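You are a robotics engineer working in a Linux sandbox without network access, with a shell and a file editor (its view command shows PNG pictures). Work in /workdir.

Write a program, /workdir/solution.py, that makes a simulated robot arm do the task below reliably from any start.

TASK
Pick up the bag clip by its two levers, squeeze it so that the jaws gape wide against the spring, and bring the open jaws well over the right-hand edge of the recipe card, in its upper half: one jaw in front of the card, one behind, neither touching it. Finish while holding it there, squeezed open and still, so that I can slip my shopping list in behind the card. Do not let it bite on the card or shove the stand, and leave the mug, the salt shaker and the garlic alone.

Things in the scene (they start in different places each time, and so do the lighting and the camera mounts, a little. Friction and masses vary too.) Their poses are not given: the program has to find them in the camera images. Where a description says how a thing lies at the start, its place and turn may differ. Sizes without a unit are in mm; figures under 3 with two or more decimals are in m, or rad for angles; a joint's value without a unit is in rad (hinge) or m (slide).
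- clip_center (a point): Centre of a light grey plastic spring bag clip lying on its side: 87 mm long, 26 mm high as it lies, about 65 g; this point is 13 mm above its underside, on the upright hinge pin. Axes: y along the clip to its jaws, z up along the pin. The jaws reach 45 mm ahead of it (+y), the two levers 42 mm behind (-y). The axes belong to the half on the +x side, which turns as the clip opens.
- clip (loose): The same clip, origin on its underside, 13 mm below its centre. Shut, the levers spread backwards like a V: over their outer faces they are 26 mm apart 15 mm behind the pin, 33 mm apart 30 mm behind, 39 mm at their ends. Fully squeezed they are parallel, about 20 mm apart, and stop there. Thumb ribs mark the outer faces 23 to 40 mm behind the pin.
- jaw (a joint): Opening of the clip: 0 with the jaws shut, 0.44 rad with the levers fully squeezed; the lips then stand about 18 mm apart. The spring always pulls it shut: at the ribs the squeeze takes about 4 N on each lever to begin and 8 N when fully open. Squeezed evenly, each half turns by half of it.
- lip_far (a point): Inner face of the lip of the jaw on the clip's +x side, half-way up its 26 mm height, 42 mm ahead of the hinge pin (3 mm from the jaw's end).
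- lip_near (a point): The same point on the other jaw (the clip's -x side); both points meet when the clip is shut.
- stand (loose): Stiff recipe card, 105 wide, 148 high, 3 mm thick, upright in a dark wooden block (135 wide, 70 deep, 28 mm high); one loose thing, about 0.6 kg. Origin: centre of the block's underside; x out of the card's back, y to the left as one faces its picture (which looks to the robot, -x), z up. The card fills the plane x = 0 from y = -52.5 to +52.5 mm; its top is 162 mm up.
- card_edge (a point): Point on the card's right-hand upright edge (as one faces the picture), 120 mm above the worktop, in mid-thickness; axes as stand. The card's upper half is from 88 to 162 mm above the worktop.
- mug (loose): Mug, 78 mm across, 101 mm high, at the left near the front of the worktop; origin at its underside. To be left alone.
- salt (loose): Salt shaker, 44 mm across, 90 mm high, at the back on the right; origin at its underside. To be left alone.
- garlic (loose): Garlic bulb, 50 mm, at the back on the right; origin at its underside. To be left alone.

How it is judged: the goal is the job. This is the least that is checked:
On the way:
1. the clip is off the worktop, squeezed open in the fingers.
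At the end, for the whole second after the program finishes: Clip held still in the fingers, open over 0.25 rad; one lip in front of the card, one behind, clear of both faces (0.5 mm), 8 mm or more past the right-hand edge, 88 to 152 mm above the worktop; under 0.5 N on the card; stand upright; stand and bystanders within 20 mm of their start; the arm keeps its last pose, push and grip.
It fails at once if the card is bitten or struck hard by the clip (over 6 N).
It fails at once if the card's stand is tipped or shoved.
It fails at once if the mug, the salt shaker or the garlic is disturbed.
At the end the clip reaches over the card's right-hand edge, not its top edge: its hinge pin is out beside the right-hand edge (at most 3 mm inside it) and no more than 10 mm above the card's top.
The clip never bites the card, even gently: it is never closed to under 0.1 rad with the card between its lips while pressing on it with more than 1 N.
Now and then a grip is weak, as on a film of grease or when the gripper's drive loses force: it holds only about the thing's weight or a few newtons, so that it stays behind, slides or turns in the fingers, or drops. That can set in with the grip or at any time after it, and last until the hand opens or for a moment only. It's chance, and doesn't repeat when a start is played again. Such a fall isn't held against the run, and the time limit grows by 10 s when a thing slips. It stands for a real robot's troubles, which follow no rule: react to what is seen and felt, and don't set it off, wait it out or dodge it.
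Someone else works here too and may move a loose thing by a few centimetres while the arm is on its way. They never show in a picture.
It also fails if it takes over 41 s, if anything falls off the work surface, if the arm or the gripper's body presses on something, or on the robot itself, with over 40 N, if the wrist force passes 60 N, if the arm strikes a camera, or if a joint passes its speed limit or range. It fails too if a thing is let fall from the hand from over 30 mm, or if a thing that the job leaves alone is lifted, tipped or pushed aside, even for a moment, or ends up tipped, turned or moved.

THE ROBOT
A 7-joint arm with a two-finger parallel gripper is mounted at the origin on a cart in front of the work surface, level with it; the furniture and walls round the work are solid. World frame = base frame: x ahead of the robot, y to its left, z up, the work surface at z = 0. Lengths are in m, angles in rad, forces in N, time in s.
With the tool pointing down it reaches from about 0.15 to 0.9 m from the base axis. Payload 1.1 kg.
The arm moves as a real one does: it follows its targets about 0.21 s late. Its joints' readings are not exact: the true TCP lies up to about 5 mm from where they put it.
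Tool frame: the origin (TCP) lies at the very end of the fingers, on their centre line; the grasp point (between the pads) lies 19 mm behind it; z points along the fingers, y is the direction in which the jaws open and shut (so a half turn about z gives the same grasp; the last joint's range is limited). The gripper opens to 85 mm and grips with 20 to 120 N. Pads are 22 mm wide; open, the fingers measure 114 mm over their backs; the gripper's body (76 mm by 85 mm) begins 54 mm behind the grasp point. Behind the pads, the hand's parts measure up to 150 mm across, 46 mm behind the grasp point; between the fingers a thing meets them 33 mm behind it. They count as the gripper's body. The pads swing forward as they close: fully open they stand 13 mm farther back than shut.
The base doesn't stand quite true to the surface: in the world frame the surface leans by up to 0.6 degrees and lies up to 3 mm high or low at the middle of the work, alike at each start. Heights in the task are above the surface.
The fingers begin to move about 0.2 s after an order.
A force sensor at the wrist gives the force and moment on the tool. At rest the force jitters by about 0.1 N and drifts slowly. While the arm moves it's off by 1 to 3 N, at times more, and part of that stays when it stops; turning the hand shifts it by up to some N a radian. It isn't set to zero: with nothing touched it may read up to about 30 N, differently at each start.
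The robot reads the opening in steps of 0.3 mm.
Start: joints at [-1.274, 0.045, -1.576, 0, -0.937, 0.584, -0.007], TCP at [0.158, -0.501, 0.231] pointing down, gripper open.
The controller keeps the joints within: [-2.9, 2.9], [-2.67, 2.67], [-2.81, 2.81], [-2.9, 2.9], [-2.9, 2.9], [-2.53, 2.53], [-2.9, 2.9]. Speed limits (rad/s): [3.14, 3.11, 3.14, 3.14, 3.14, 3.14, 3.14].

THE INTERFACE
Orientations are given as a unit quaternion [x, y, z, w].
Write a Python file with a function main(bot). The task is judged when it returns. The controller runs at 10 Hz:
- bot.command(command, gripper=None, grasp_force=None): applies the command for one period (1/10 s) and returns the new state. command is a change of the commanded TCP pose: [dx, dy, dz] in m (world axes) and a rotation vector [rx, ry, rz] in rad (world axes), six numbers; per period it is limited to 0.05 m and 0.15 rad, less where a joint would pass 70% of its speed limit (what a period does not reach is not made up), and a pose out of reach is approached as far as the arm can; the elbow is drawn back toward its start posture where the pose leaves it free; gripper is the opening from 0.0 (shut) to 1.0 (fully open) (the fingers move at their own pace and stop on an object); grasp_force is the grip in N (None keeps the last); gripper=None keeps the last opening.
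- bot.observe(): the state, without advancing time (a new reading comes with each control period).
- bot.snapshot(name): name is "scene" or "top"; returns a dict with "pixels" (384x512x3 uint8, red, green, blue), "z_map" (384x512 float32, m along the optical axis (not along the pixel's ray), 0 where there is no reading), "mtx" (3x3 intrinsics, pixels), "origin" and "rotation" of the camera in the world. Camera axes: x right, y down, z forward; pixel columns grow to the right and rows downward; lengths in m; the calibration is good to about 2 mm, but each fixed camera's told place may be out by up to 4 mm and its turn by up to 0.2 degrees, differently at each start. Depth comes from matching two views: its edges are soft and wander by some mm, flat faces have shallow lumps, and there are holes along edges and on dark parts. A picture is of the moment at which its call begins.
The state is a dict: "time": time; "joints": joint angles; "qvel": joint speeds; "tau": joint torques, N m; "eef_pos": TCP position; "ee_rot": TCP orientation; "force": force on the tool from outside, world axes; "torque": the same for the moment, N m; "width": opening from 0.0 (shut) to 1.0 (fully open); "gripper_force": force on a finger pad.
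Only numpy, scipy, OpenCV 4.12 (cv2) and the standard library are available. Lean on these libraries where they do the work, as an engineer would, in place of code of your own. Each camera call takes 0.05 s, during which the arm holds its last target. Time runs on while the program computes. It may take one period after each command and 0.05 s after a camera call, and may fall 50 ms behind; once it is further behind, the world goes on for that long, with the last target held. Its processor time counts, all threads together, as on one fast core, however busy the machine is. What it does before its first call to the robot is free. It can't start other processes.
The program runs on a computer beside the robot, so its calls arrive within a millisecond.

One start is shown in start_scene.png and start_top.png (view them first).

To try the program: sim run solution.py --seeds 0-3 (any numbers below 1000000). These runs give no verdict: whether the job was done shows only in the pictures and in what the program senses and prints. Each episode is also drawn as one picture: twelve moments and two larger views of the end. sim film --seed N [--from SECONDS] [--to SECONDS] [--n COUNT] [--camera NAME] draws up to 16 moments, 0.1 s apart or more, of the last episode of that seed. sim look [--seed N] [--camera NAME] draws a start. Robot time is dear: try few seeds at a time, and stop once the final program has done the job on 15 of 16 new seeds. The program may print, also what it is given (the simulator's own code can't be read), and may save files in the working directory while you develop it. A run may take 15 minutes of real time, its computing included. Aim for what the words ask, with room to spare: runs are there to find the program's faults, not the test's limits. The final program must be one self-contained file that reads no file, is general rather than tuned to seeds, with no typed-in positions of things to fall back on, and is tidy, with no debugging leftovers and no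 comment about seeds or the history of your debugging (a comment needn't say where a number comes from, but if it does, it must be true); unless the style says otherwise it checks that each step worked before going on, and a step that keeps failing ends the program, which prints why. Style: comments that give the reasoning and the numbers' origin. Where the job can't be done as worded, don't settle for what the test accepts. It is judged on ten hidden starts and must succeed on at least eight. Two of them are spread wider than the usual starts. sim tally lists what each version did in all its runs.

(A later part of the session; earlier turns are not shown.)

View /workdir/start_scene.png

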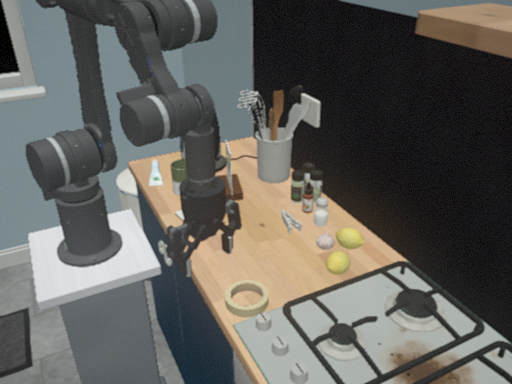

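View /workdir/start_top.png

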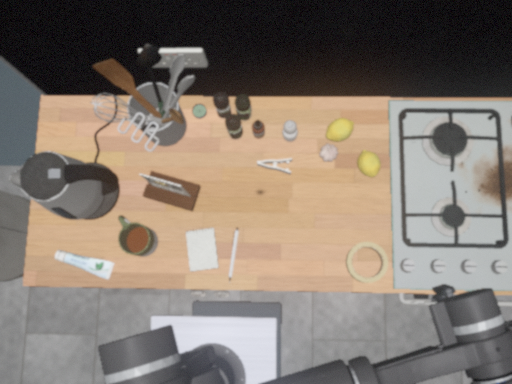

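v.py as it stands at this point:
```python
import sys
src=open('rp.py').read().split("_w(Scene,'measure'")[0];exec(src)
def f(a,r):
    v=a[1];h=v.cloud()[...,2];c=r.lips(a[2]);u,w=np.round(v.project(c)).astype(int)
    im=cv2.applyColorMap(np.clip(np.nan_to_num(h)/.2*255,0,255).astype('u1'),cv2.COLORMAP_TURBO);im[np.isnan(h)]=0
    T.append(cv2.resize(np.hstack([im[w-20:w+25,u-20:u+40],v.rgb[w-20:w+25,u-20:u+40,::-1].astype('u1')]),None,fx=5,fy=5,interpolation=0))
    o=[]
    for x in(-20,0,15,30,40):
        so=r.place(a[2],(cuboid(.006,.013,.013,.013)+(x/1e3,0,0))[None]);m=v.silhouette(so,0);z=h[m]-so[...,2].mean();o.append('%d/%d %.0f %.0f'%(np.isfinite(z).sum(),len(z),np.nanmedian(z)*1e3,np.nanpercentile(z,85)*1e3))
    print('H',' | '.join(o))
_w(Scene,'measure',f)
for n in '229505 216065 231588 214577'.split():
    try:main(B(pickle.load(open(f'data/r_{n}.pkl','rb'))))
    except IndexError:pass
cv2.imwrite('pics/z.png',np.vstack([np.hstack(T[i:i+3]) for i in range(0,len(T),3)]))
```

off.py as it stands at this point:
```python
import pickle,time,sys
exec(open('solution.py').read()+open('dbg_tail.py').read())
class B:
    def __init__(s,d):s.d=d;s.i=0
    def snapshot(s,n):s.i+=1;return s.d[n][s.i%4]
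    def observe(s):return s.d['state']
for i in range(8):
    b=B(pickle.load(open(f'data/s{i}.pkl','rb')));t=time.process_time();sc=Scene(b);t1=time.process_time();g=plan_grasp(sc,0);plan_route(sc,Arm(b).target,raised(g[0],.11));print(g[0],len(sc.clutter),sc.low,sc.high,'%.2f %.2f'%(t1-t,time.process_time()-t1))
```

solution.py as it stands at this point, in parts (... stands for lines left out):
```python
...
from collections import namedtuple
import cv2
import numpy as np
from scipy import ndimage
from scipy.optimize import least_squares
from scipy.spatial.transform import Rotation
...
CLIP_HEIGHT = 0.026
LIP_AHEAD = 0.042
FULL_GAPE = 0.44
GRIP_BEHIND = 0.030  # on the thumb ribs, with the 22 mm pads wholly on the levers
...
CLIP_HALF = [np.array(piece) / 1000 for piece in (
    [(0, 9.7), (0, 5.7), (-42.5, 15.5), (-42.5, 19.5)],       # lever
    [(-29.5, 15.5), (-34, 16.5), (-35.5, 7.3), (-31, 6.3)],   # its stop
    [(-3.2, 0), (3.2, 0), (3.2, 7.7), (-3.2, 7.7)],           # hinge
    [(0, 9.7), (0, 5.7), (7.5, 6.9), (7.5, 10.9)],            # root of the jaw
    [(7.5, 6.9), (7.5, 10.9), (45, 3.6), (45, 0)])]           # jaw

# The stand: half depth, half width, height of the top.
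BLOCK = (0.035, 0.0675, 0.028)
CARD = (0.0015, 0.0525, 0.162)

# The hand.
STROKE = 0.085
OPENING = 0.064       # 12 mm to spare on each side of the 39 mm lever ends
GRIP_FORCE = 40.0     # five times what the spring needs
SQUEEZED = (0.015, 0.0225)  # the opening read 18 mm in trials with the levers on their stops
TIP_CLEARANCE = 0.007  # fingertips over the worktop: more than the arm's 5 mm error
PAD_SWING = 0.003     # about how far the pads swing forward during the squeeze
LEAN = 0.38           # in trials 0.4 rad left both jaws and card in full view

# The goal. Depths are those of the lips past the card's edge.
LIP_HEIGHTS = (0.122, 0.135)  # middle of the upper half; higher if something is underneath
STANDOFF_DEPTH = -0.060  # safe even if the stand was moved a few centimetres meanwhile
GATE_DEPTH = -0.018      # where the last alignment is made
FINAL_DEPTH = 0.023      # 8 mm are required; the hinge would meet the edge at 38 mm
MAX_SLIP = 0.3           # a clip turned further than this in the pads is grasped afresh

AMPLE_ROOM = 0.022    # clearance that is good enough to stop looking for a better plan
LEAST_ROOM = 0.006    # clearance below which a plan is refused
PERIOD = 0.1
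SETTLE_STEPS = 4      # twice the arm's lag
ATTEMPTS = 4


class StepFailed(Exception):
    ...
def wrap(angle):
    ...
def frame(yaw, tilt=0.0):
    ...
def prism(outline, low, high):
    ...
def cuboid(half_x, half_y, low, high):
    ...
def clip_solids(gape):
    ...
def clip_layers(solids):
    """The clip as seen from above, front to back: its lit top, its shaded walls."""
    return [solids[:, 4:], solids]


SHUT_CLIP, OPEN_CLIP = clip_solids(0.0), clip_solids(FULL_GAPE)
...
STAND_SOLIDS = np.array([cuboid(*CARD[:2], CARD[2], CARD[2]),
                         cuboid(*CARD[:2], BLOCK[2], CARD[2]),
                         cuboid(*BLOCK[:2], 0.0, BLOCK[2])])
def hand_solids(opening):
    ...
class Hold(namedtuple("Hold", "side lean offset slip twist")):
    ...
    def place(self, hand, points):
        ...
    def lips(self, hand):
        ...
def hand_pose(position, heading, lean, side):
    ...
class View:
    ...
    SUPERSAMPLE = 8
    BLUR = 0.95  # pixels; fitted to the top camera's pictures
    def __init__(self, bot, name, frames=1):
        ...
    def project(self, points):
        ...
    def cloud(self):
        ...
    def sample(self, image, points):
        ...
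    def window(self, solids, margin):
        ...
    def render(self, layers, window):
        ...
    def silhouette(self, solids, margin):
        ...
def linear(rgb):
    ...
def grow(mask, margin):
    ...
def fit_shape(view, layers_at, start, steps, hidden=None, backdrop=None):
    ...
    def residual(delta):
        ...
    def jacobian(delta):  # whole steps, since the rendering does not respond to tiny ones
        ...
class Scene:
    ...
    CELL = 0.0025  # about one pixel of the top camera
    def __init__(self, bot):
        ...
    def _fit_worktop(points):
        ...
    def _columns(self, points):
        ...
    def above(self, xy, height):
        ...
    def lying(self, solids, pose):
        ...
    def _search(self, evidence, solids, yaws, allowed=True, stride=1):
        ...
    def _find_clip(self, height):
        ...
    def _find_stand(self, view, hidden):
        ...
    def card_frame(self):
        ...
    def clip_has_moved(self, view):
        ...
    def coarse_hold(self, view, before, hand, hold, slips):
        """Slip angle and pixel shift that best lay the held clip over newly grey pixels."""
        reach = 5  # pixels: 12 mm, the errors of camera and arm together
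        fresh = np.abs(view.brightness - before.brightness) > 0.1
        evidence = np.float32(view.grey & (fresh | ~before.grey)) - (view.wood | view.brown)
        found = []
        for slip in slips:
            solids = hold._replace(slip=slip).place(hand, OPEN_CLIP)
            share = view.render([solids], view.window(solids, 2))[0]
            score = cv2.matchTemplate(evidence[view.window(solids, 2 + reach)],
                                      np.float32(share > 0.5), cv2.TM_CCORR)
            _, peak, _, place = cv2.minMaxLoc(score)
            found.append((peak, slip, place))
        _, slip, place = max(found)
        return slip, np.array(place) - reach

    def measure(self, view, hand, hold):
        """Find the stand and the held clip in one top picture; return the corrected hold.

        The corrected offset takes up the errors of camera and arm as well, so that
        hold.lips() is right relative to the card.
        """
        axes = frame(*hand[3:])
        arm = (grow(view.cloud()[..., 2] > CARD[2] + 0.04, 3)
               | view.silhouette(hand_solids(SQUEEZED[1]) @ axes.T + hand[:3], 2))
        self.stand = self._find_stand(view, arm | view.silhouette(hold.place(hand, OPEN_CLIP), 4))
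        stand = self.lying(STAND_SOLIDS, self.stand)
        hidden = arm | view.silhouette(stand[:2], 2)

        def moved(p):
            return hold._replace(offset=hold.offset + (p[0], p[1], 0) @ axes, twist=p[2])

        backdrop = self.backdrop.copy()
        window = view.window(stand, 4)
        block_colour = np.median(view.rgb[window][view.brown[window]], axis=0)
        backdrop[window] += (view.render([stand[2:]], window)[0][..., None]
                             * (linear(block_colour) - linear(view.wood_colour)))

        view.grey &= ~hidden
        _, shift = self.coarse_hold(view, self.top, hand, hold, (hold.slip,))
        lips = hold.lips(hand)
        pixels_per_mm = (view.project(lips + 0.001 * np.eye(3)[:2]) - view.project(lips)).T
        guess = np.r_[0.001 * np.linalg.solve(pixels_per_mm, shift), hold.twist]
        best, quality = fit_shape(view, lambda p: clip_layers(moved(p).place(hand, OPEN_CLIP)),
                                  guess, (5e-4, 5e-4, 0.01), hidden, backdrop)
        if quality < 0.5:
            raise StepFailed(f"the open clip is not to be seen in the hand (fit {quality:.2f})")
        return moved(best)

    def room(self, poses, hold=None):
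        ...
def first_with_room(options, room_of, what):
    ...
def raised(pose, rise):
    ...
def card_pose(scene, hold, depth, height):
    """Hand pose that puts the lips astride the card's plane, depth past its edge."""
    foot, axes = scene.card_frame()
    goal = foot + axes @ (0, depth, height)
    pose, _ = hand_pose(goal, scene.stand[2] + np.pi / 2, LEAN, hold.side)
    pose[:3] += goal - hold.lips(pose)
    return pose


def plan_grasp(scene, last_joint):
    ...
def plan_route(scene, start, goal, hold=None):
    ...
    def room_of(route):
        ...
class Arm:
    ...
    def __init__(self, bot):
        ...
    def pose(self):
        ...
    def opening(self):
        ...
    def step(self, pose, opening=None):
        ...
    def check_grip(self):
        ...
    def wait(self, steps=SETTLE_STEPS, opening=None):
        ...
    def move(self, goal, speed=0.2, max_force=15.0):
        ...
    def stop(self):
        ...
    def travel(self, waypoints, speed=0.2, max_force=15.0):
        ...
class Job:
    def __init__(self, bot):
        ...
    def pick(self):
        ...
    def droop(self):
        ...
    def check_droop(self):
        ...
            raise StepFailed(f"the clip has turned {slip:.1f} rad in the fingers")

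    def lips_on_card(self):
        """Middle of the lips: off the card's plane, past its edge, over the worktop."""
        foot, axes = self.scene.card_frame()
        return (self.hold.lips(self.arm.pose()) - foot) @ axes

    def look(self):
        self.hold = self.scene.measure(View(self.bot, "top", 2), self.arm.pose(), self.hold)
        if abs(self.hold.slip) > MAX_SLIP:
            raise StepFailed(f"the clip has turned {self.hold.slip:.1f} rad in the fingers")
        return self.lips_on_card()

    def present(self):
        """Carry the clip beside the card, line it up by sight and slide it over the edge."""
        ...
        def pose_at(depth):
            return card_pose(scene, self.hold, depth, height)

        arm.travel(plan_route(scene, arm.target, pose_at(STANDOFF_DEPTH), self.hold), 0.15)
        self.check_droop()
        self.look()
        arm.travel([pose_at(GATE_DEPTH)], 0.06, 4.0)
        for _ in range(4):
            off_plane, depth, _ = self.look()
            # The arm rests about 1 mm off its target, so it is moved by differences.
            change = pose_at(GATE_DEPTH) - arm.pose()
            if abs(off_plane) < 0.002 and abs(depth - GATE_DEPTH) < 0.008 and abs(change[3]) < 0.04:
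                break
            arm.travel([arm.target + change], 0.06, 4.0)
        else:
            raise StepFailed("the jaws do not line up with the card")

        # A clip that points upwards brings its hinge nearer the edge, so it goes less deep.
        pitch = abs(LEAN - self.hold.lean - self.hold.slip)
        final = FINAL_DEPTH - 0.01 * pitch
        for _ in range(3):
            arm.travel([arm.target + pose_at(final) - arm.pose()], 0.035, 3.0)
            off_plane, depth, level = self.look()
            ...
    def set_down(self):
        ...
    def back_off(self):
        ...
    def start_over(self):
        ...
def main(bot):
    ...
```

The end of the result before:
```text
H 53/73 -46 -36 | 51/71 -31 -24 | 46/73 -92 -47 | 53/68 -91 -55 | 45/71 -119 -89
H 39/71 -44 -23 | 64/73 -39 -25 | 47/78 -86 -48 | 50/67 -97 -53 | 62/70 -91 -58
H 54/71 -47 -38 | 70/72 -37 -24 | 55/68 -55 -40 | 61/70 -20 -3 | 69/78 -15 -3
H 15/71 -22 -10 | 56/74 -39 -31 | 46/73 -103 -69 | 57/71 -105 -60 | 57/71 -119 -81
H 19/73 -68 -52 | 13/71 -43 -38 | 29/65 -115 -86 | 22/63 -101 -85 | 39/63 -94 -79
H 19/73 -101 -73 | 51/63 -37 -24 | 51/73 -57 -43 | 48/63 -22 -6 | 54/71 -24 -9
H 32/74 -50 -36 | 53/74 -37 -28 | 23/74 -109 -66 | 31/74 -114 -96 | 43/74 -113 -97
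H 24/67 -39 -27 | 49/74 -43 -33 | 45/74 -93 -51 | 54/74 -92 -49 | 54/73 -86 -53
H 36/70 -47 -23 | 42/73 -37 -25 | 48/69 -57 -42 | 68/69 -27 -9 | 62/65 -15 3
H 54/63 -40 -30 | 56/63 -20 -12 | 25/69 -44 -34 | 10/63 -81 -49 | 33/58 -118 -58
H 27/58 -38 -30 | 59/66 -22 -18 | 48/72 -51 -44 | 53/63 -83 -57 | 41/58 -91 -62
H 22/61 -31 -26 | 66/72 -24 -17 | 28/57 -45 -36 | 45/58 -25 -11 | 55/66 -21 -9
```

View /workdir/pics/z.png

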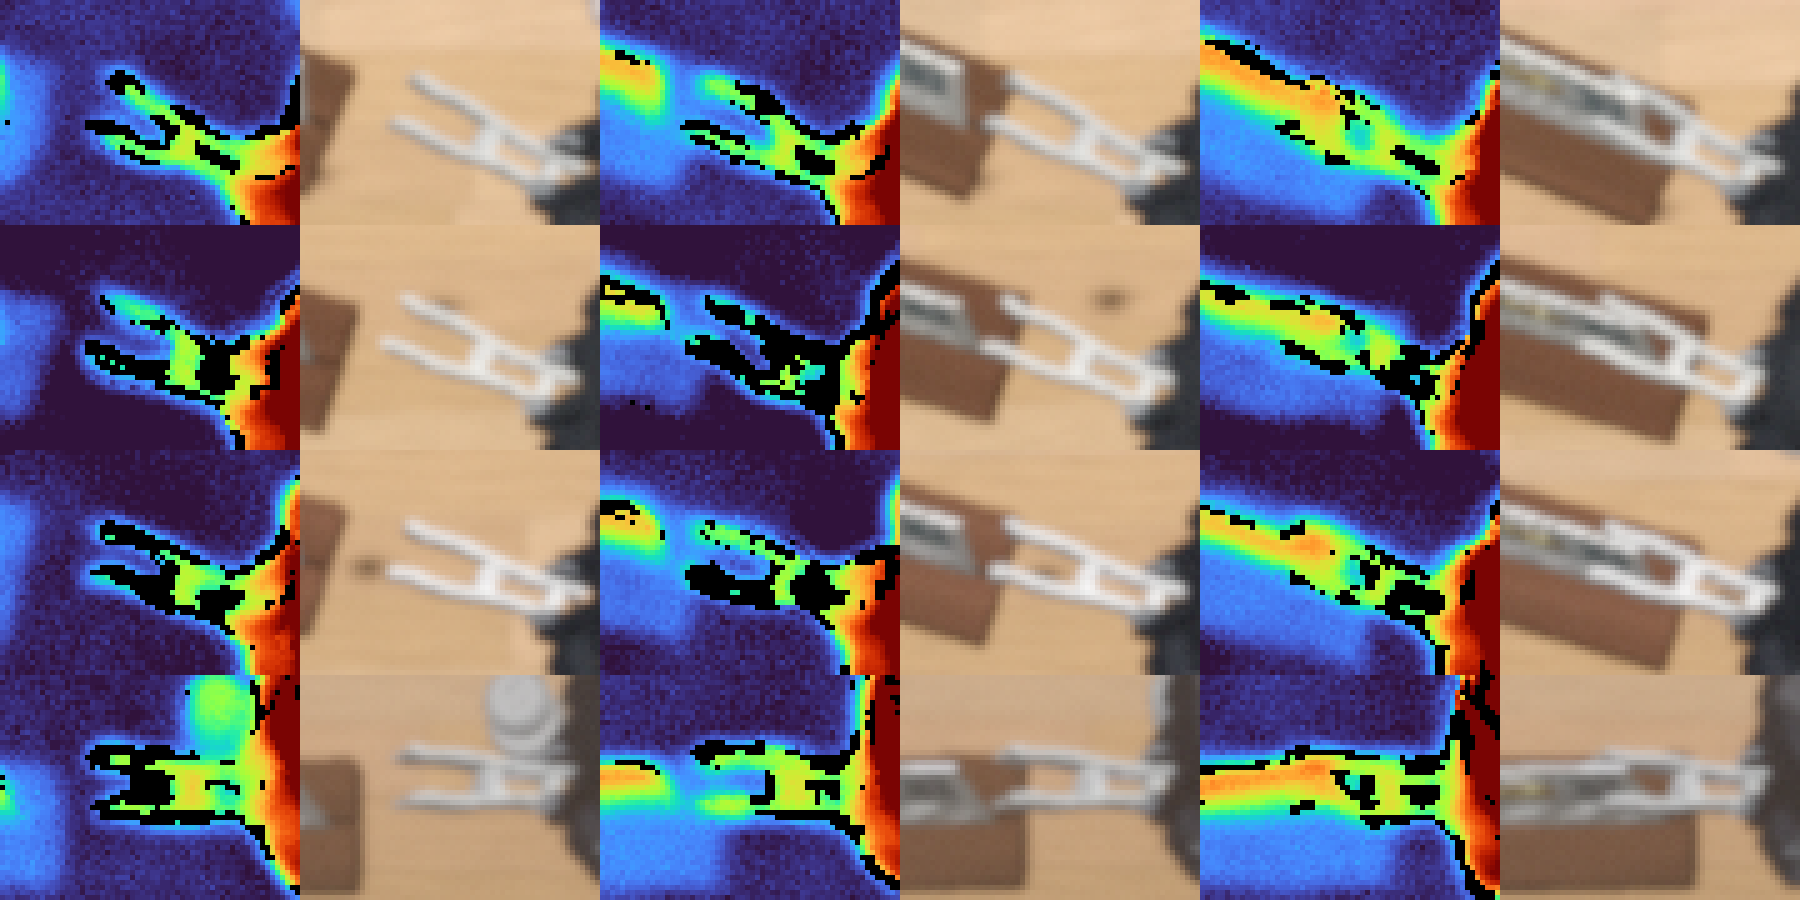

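```bash
cd /workdir; cat > v.py <<'E'
import sys
src=open('rp.py').read().split("_w(Scene,'measure'")[0];exec(src)
last=[]
_w(globals(),'fit_shape',lambda a,r:last.append(a))
def f(a,r):
    v,hand=a[1],a[2];A=last[-1];axes=frame(*hand[3:]);o=[]
    mv=lambda p,s:clip_layers(r._replace(offset=r.offset+(p[0],p[1],0)@axes,twist=p[2],slip=s).place(hand,OPEN_CLIP))
    for s in(-.4,-.2,0,.2,.4,.6,.8):o.append(fit_shape(v,lambda p:mv(p,s),np.r_[0,0,r.twist],*A[3:])[1])
    fr=[fit_shape(v,lambda p:mv(p,p[3]),np.r_[0,0,r.twist,s],(5e-4,5e-4,.01,.04),*A[4:]) for s in(-.4,0,.4)]
    print('H',np.array(o),np.array([x[0][3] for x in fr]),np.array([x[1] for x in fr]))
_w(Scene,'measure',f)
for n in '229505 216065 231588 214577'.split():
    try:main(B(pickle.load(open(f'data/r_{n}.pkl','rb'))))
    except IndexError:pass
E
python3 v.py 2>&1| grep -E '^H |Err'
```

```text
H [0.792 0.876 0.928 0.913 0.836 0.727 0.634] [0.065 0.067 0.066] [0.93  0.932 0.932]
H [0.877 0.939 0.961 0.951 0.919 0.838 0.721] [0.034 0.002 0.041] [0.953 0.961 0.962]
H [0.862 0.94  0.959 0.956 0.955 0.954 0.953] [-0.06  -0.013  0.039] [0.946 0.959 0.962]
H [0.8   0.934 0.941 0.897 0.83  0.779 0.744] [-0.075 -0.074 -0.046] [0.948 0.946 0.946]
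H [0.951 0.967 0.963 0.933 0.857 0.731 0.661] [-0.154 -0.145 -0.16 ] [0.967 0.969 0.967]
H [0.98  0.98  0.981 0.975 0.962 0.964 0.958] [ 0.005 -0.029  0.01 ] [0.979 0.981 0.983]
H [0.756 0.919 0.951 0.935 0.874 0.787 0.793] [0.033 0.031 0.034] [0.951 0.952 0.951]
H [0.916 0.95  0.958 0.939 0.875 0.727 0.749] [-0.004  0.    -0.03 ] [0.955 0.958 0.959]
H [0.871 0.965 0.959 0.962 0.954 0.966 0.965] [-0.164 -0.158  0.143] [0.964 0.968 0.965]
H [0.508 0.812 0.879 0.902 0.884 0.821 0.749] [0.22  0.239 0.239] [0.905 0.905 0.905]
H [0.818 0.896 0.925 0.936 0.941 0.93  0.906] [0.221 0.329 0.317] [0.927 0.944 0.942]
H [0.811 0.832 0.911 0.896 0.89  0.926 0.939] [-0.038  0.034  0.057] [0.829 0.912 0.936]
```

```bash
cd /workdir; python3 - <<'E'
s=open('solution.py').read()
def r(a,b):
    global s
    assert s.count(a)==1,a
    s=s.replace(a,b)
r('''its lit top, its shaded walls."""
    return [solids[:, 4:], solids]''','''lit top, the jaws' end faces, shaded walls."""
    jaws = solids[len(CLIP_HALF) - 1::len(CLIP_HALF)]
    return [solids[:, 4:], jaws[:, [2, 3, 6, 7]], solids]''')
open('solution.py','w').write(s)
E
python3 v.py 2>&1| grep -E '^H |Err'
cat > v2.py <<'E'
exec(open('off.py').read().split('for i in')[0])
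def first_with_room(o,f,w):print(np.array([f(x) for x in o])*1e3);return o[0]
for i in (0,2,3,6):plan_grasp(Scene(B(pickle.load(open(f'data/s{i}.pkl','rb')))),0)
E
python3 v2.py | grep -v clip
```

```text
H [0.812 0.887 0.927 0.925 0.854 0.754 0.691] [0.049 0.067 0.124] [0.93  0.933 0.933]
H [0.889 0.935 0.962 0.955 0.914 0.842 0.759] [0.045 0.049 0.074] [0.957 0.962 0.96 ]
H [0.863 0.94  0.958 0.955 0.955 0.954 0.952] [-0.027 -0.011 -0.06 ] [0.944 0.959 0.967]
H [0.922 0.947 0.944 0.9   0.837 0.789 0.749] [-0.121 -0.095 -0.117] [0.953 0.949 0.951]
H [0.952 0.968 0.968 0.937 0.86  0.699 0.665] [-0.079 -0.105 -0.087] [0.969 0.971 0.969]
H [0.981 0.982 0.981 0.975 0.962 0.966 0.957] [-0.292  0.    -0.014] [0.982 0.981 0.983]
H [0.767 0.929 0.956 0.938 0.88  0.796 0.803] [0.023 0.013 0.021] [0.955 0.956 0.955]
H [0.914 0.951 0.961 0.942 0.877 0.738 0.76 ] [-0.01  -0.018 -0.008] [0.958 0.96  0.96 ]
H [0.877 0.966 0.959 0.962 0.957 0.968 0.966] [-0.156 -0.156  0.255] [0.965 0.969 0.962]
H [0.548 0.833 0.89  0.904 0.898 0.842 0.774] [0.164 0.214 0.215] [0.802 0.906 0.905]
H [0.84  0.902 0.926 0.936 0.942 0.931 0.906] [-0.148  0.333  0.345] [0.787 0.945 0.944]
H [0.824 0.835 0.912 0.898 0.891 0.928 0.938] [-0.258  0.069  0.069] [0.827 0.915 0.935]
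[ 0.214 17.208 33.631 40.772 39.561 35.825]
[32.129 33.576 35.212 36.964 36.159 28.687]
[13.041 20.97  28.933 36.418 41.931 49.77 ]
[ 0.     0.022  7.145 13.875 19.41  28.244]
```

```bash
cd /workdir; python3 - <<'E'
s=open('solution.py').read()
def r(a,b):
    global s
    assert s.count(a)==1,a
    s=s.replace(a,b)
r('''lit top, the jaws' end faces, shaded walls."""
    jaws = solids[len(CLIP_HALF) - 1::len(CLIP_HALF)]
    return [solids[:, 4:], jaws[:, [2, 3, 6, 7]], solids]''','''its lit top, its shaded walls."""
    return [solids[:, 4:], solids]''')
r("hand_pose(goal, scene.stand[2] + np.pi / 2, LEAN","hand_pose(goal, scene.stand[2] + np.pi / 2 - hold.twist, LEAN")
r("OPENING = 0.064       # 12 mm","OPENING = 0.067       # 14 mm")
r("AMPLE_ROOM = 0.022","AMPLE_ROOM = 0.018")
r('''            found.append((peak, slip, place))
''','''            # A slip must win clearly, since the hand may hide much of the clip.
            found.append((peak - (0.12 * share.sum() if slip else 0), slip, place))
''')
r("twist=p[2])\n","twist=p[2],\n                                 slip=p[3] if len(p) > 3 else hold.slip)\n")
a=s.index("        best, quality = fit_shape(view, lambda p: clip_layers(moved");b=s.index("        if quality < 0.5:")
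s=s[:a]+'''
        def fit(start):
            return fit_shape(view, lambda p: clip_layers(moved(p).place(hand, OPEN_CLIP)), start,
                             (5e-4, 5e-4, 0.01, 0.04)[:len(start)], hidden, backdrop)

        best, quality = fit(guess)
        if jaws_in_view:
            # Foreshortening tells the slip, but roughly: in trials a firmly held clip read
            # up to 0.15 rad when level and 0.3 rad when steep. Only the excess is believed.
            free, _ = fit(np.r_[best, hold.slip + 0.2])
            hold = hold._replace(slip=max(free[3] - 0.15 - 0.3 * (LEAN - hold.lean), 0.0))
            best, quality = fit(best)
'''+s[b:]
r("def measure(self, view, hand, hold):","def measure(self, view, hand, hold, jaws_in_view):")
r('''    def look(self):
        self.hold = self.scene.measure(View(self.bot, "top", 2), self.arm.pose(), self.hold)
        if abs(self.hold.slip) > MAX_SLIP:''','''    def look(self, jaws_in_view=True):
        """Measure clip and card afresh; return where the lips are on the card."""
        view = View(self.bot, "top", 2)
        self.hold = self.scene.measure(view, self.arm.pose(), self.hold, jaws_in_view)
        if self.hold.slip > MAX_SLIP:''')
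r("level = self.look()","level = self.look(jaws_in_view=False)")
open('solution.py','w').write(s)
E
cat solution.py dbg_tail.py > dbg.py; sim run dbg.py --seeds 8-15
```

```text
seed 8: ran (33.06 s, 0.76 s of it while the program computed)
  peaks (forces smoothed over 0.04 s; joint_speed as a share of its limit): {'wrist_N': 15.16, 'joint_speed': 0.29}; upsets: ['clip was moved 16 mm at 2.0 s']
  printed:
    clip [ 0.436 -0.263  1.134] stand [0.487 0.009 0.23 ] side/lean (-1, 0.38) room 0.052 [0.96, 0.96, 0.93]
    Attempt 1 failed at 3.4 s: the clip was moved.
    clip [ 0.445 -0.25   1.134] stand [0.486 0.009 0.23 ] side/lean (-1, 0.38) room 0.054 [0.96, 0.96, 0.93]
     droop 13.4 0.5
    Attempt 2 failed at 13.4 s: the clip has turned 0.5 rad in the fingers.
     droop 13.8 0.5
    clip [ 0.443 -0.257  1.2  ] stand [0.486 0.009 0.23 ] side/lean (-1, 0.38) room 0.048 [0.96, 0.96, 0.94]
     look 28.5 [ -2.5 -55.9 123. ] off [-2.5  1.6 -0.3] slip 0.00 tw 0.041 [0.95, 0.96, 0.94, 0.95, 0.94] F [-0.1  0.4  5.4]
     look 29.8 [ -0.5 -18.5 122.5] off [-2.7  1.5 -0.3] slip 0.00 tw 0.046 [0.95, 0.95, 0.96, 0.96, 0.96] F [-0.2  0.2  5.7]
     look 31.6 [  0.7  22.8 122.1] off [-2.   1.2 -0.1] slip 0.00 tw 0.026 [0.96, 0.96, 0.95] F [0.  0.4 5.9]
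    Holding the clip open: lips 23 mm past the edge, +0.7 mm off centre, 122 mm up.
    data/r_206151.pkl max|j7| 1.13
seed 9: ran (11.19 s, 0.84 s of it while the program computed)
  peaks (forces smoothed over 0.04 s; joint_speed as a share of its limit): {'wrist_N': 0.87, 'joint_speed': 0.23}; upsets: ['clip was moved 22 mm at 1.6 s']
  printed:
    clip [ 0.401 -0.371  4.91 ] stand [ 0.542  0.009 -0.257] side/lean (1, 0.08) room 0.014 [0.95, 0.95, 0.93]
    Attempt 1 failed at 3.1 s: the clip was moved.
    Attempt 2 failed at 6.0 s: there is no room for the hand round the clip's levers.
    Attempt 3 failed at 7.6 s: there is no room for the hand round the clip's levers.
    Attempt 4 failed at 9.2 s: there is no room for the hand round the clip's levers.
    Giving up: the clip is not over the card.
    data/r_201355.pkl max|j7| 0.72
seed 10: ran (13.27 s, 0.32 s of it while the program computed)
  peaks (forces smoothed over 0.04 s; joint_speed as a share of its limit): {'wrist_N': 15.98, 'joint_speed': 0.37}
  printed:
    clip [ 0.43  -0.291  2.595] stand [ 0.465  0.068 -0.144] side/lean (-1, 0.38) room 0.034 [0.95, 0.95, 0.95]
     look 8.8 [ -2.  -53.5 123.5] off [-5.2  1.7 -1.3] slip 0.00 tw 0.050 [0.95, 0.95, 0.95, 0.95, 0.95] F [ 2.2 13.1  6.7]
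     look 10.0 [  0.  -17.8 122.6] off [-5.6  1.8 -1.5] slip 0.00 tw 0.056 [0.95, 0.95, 0.97, 0.97, 0.97] F [ 2.3 13.7  7.2]
     look 11.8 [ -0.2  23.6 122. ] off [-5.6  3.  -1.5] slip 0.00 tw 0.072 [0.95, 0.96, 0.97] F [ 2.8 13.4  7.2]
    Holding the clip open: lips 24 mm past the edge, -0.2 mm off centre, 122 mm up.
    data/r_219547.pkl max|j7| 1.24
seed 11: ran (17.02 s, 0.38 s of it while the program computed)
  peaks (forces smoothed over 0.04 s; joint_speed as a share of its limit): {'wrist_N': 14.25, 'joint_speed': 0.34}
  printed:
    clip [ 0.379 -0.192  4.694] stand [ 0.47  -0.083  0.075] side/lean (-1, 0.08) room 0.012 [0.96, 0.96, 0.92]
     look 12.5 [ -5.3 -52.1 120.8] off [-6.  -2.4  1.1] slip 0.03 tw 0.039 [0.96, 0.96, 0.81, 0.9, 0.83] F [-6.1  3.7 -5.3]
     look 13.8 [ -0.5 -18.5 123.5] off [-6.4 -2.2  0.9] slip 0.02 tw 0.050 [0.96, 0.96, 0.87, 0.94, 0.88] F [-6.1  3.5 -5.2]
     look 15.5 [  1.3  20.6 122.1] off [-6.5 -2.6  0.9] slip 0.02 tw 0.023 [0.96, 0.97, 0.87] F [-6.3  3.9 -5.3]
    Holding the clip open: lips 21 mm past the edge, +1.3 mm off centre, 122 mm up.
    data/r_209386.pkl max|j7| 1.87
seed 12: ran (14.22 s, 0.37 s of it while the program computed)
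  peaks (forces smoothed over 0.04 s; joint_speed as a share of its limit): {'wrist_N': 16.91, 'joint_speed': 0.34}
  printed:
    clip [ 0.475 -0.264  2.996] stand [ 0.463  0.088 -0.258] side/lean (-1, 0.28) room 0.024 [0.96, 0.96, 0.95]
     look 9.7 [ -3.2 -50.  123.1] off [-8.4  1.1 -1.7] slip 0.00 tw 0.060 [0.96, 0.96, 0.95, 0.96, 0.96] F [ 3.  10.2 -3.3]
     look 10.9 [  0.3 -18.5 122.6] off [-8.4  1.1 -1.8] slip 0.00 tw 0.060 [0.96, 0.96, 0.97, 0.97, 0.97] F [ 3.  10.1 -3.1]
     look 12.7 [ -0.  22. 122.] off [-8.   2.  -1.6] slip 0.00 tw 0.073 [0.96, 0.96, 0.96] F [ 2.9 10.5 -3.2]
    Holding the clip open: lips 22 mm past the edge, -0.0 mm off centre, 122 mm up.
    data/r_213292.pkl max|j7| 1.35
seed 13: stopped at 41.00 s: out of time (41.0 s, 0.87 s of it while the program computed)
  peaks (forces smoothed over 0.04 s; joint_speed as a share of its limit): {'wrist_N': 16.6, 'joint_speed': 0.35}; upsets: ['clip was moved 32 mm at 2.4 s']
  printed:
    clip [ 0.446 -0.1    4.6  ] stand [ 0.533  0.163 -0.192] side/lean (-1, 0.38) room 0.085 [0.93, 0.93, 0.97]
    Attempt 1 failed at 4.9 s: the clip was moved.
    clip [ 0.428 -0.127  4.602] stand [ 0.533  0.163 -0.193] side/lean (-1, 0.38) room 0.088 [0.93, 0.93, 0.95]
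     look 20.3 [ 15.9 -45.9 122.7] off [-11.    7.5  -3.9] slip 0.00 tw -0.121 [0.91, 0.91, 0.96, 0.97, 0.97] F [-1.7 17.7  4.1]
     look 21.4 [  1.6 -18.9 122.6] off [-10.2   7.8  -3.6] slip 0.00 tw -0.124 [0.91, 0.91, 0.96, 0.97, 0.96] F [-1.6 17.8  4.7]
    Attempt 2 failed at 23.2 s: the card's stand is not to be seen (fit 0.26).
    clip [ 0.503 -0.019  1.407] stand [ 0.533  0.163 -0.193] side/lean (-1, 0.38) room 0.046 [0.59, 0.26, 0.93, 0.93, 0.94]
     look 40.1 [  0.4 -55.3 122.6] off [-3.2  5.8 -0.8] slip 0.00 tw 0.073 [0.92, 0.92, 0.96, 0.97, 0.96] F [-1.6 17.8  4.3]
    data/r_232070.pkl max|j7| 1.39
seed 14: ran (14.74 s, 0.29 s of it while the program computed)
  peaks (forces smoothed over 0.04 s; joint_speed as a share of its limit): {'wrist_N': 11.84, 'joint_speed': 0.48}
  printed:
    clip [ 0.396 -0.178  5.757] stand [0.449 0.086 0.284] side/lean (1, 0.38) room 0.100 [0.93, 0.93, 0.92]
     look 10.4 [  9.7 -46.1 123.3] off [11.2 -2.9 -4.5] slip 0.00 tw -0.095 [0.93, 0.93, 0.96, 0.96, 0.96] F [ 4.8  3.7 -3.1]
     look 11.5 [  1.2 -18.7 122.8] off [11.1 -3.6 -4.4] slip 0.00 tw -0.097 [0.93, 0.93, 0.96, 0.96, 0.96] F [ 5.1  3.9 -2.9]
     look 13.2 [  0.   23.  121.9] off [10.9 -3.4 -4.4] slip 0.00 tw -0.104 [0.94, 0.94, 0.95] F [ 4.8  4.4 -3. ]
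    Holding the clip open: lips 23 mm past the edge, +0.0 mm off centre, 122 mm up.
    data/r_207418.pkl max|j7| 2.36
seed 15: ran (16.77 s, 0.32 s of it while the program computed)
  peaks (forces smoothed over 0.04 s; joint_speed as a share of its limit): {'wrist_N': 13.91, 'joint_speed': 0.33}
  printed:
    clip [ 0.409 -0.174  4.682] stand [0.441 0.131 0.225] side/lean (-1, 0.28) room 0.021 [0.95, 0.95, 0.95]
     look 12.4 [  7.8 -48.1 135.8] off [-9.4  4.5 -2.2] slip 0.00 tw -0.046 [0.95, 0.95, 0.94, 0.95, 0.94] F [-1.8 -1.8  3.4]
     look 13.5 [  0.6 -18.5 135.6] off [-9.6  4.6 -2.3] slip 0.00 tw -0.046 [0.95, 0.95, 0.95, 0.95, 0.95] F [-2.1 -1.5  2.9]
     look 15.3 [ -0.3  22.2 135. ] off [-9.5  4.7 -2.3] slip 0.00 tw -0.046 [0.96, 0.96, 0.96] F [-1.9 -1.8  3.1]
    Holding the clip open: lips 22 mm past the edge, -0.3 mm off centre, 135 mm up.
    data/r_210053.pkl max|j7| 1.54
seed 8 drawn, picture: /workdir/pics/film_26_8.png
seed 9 drawn, picture: /workdir/pics/film_26_9.png
seed 10 drawn, picture: /workdir/pics/film_26_10.png
seed 11 drawn, picture: /workdir/pics/film_26_11.png
seed 12 drawn, picture: /workdir/pics/film_26_12.png
seed 13 drawn, picture: /workdir/pics/film_26_13.png
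seed 14 drawn, picture: /workdir/pics/film_26_14.png
seed 15 drawn, picture: /workdir/pics/film_26_15.png
8 run
```

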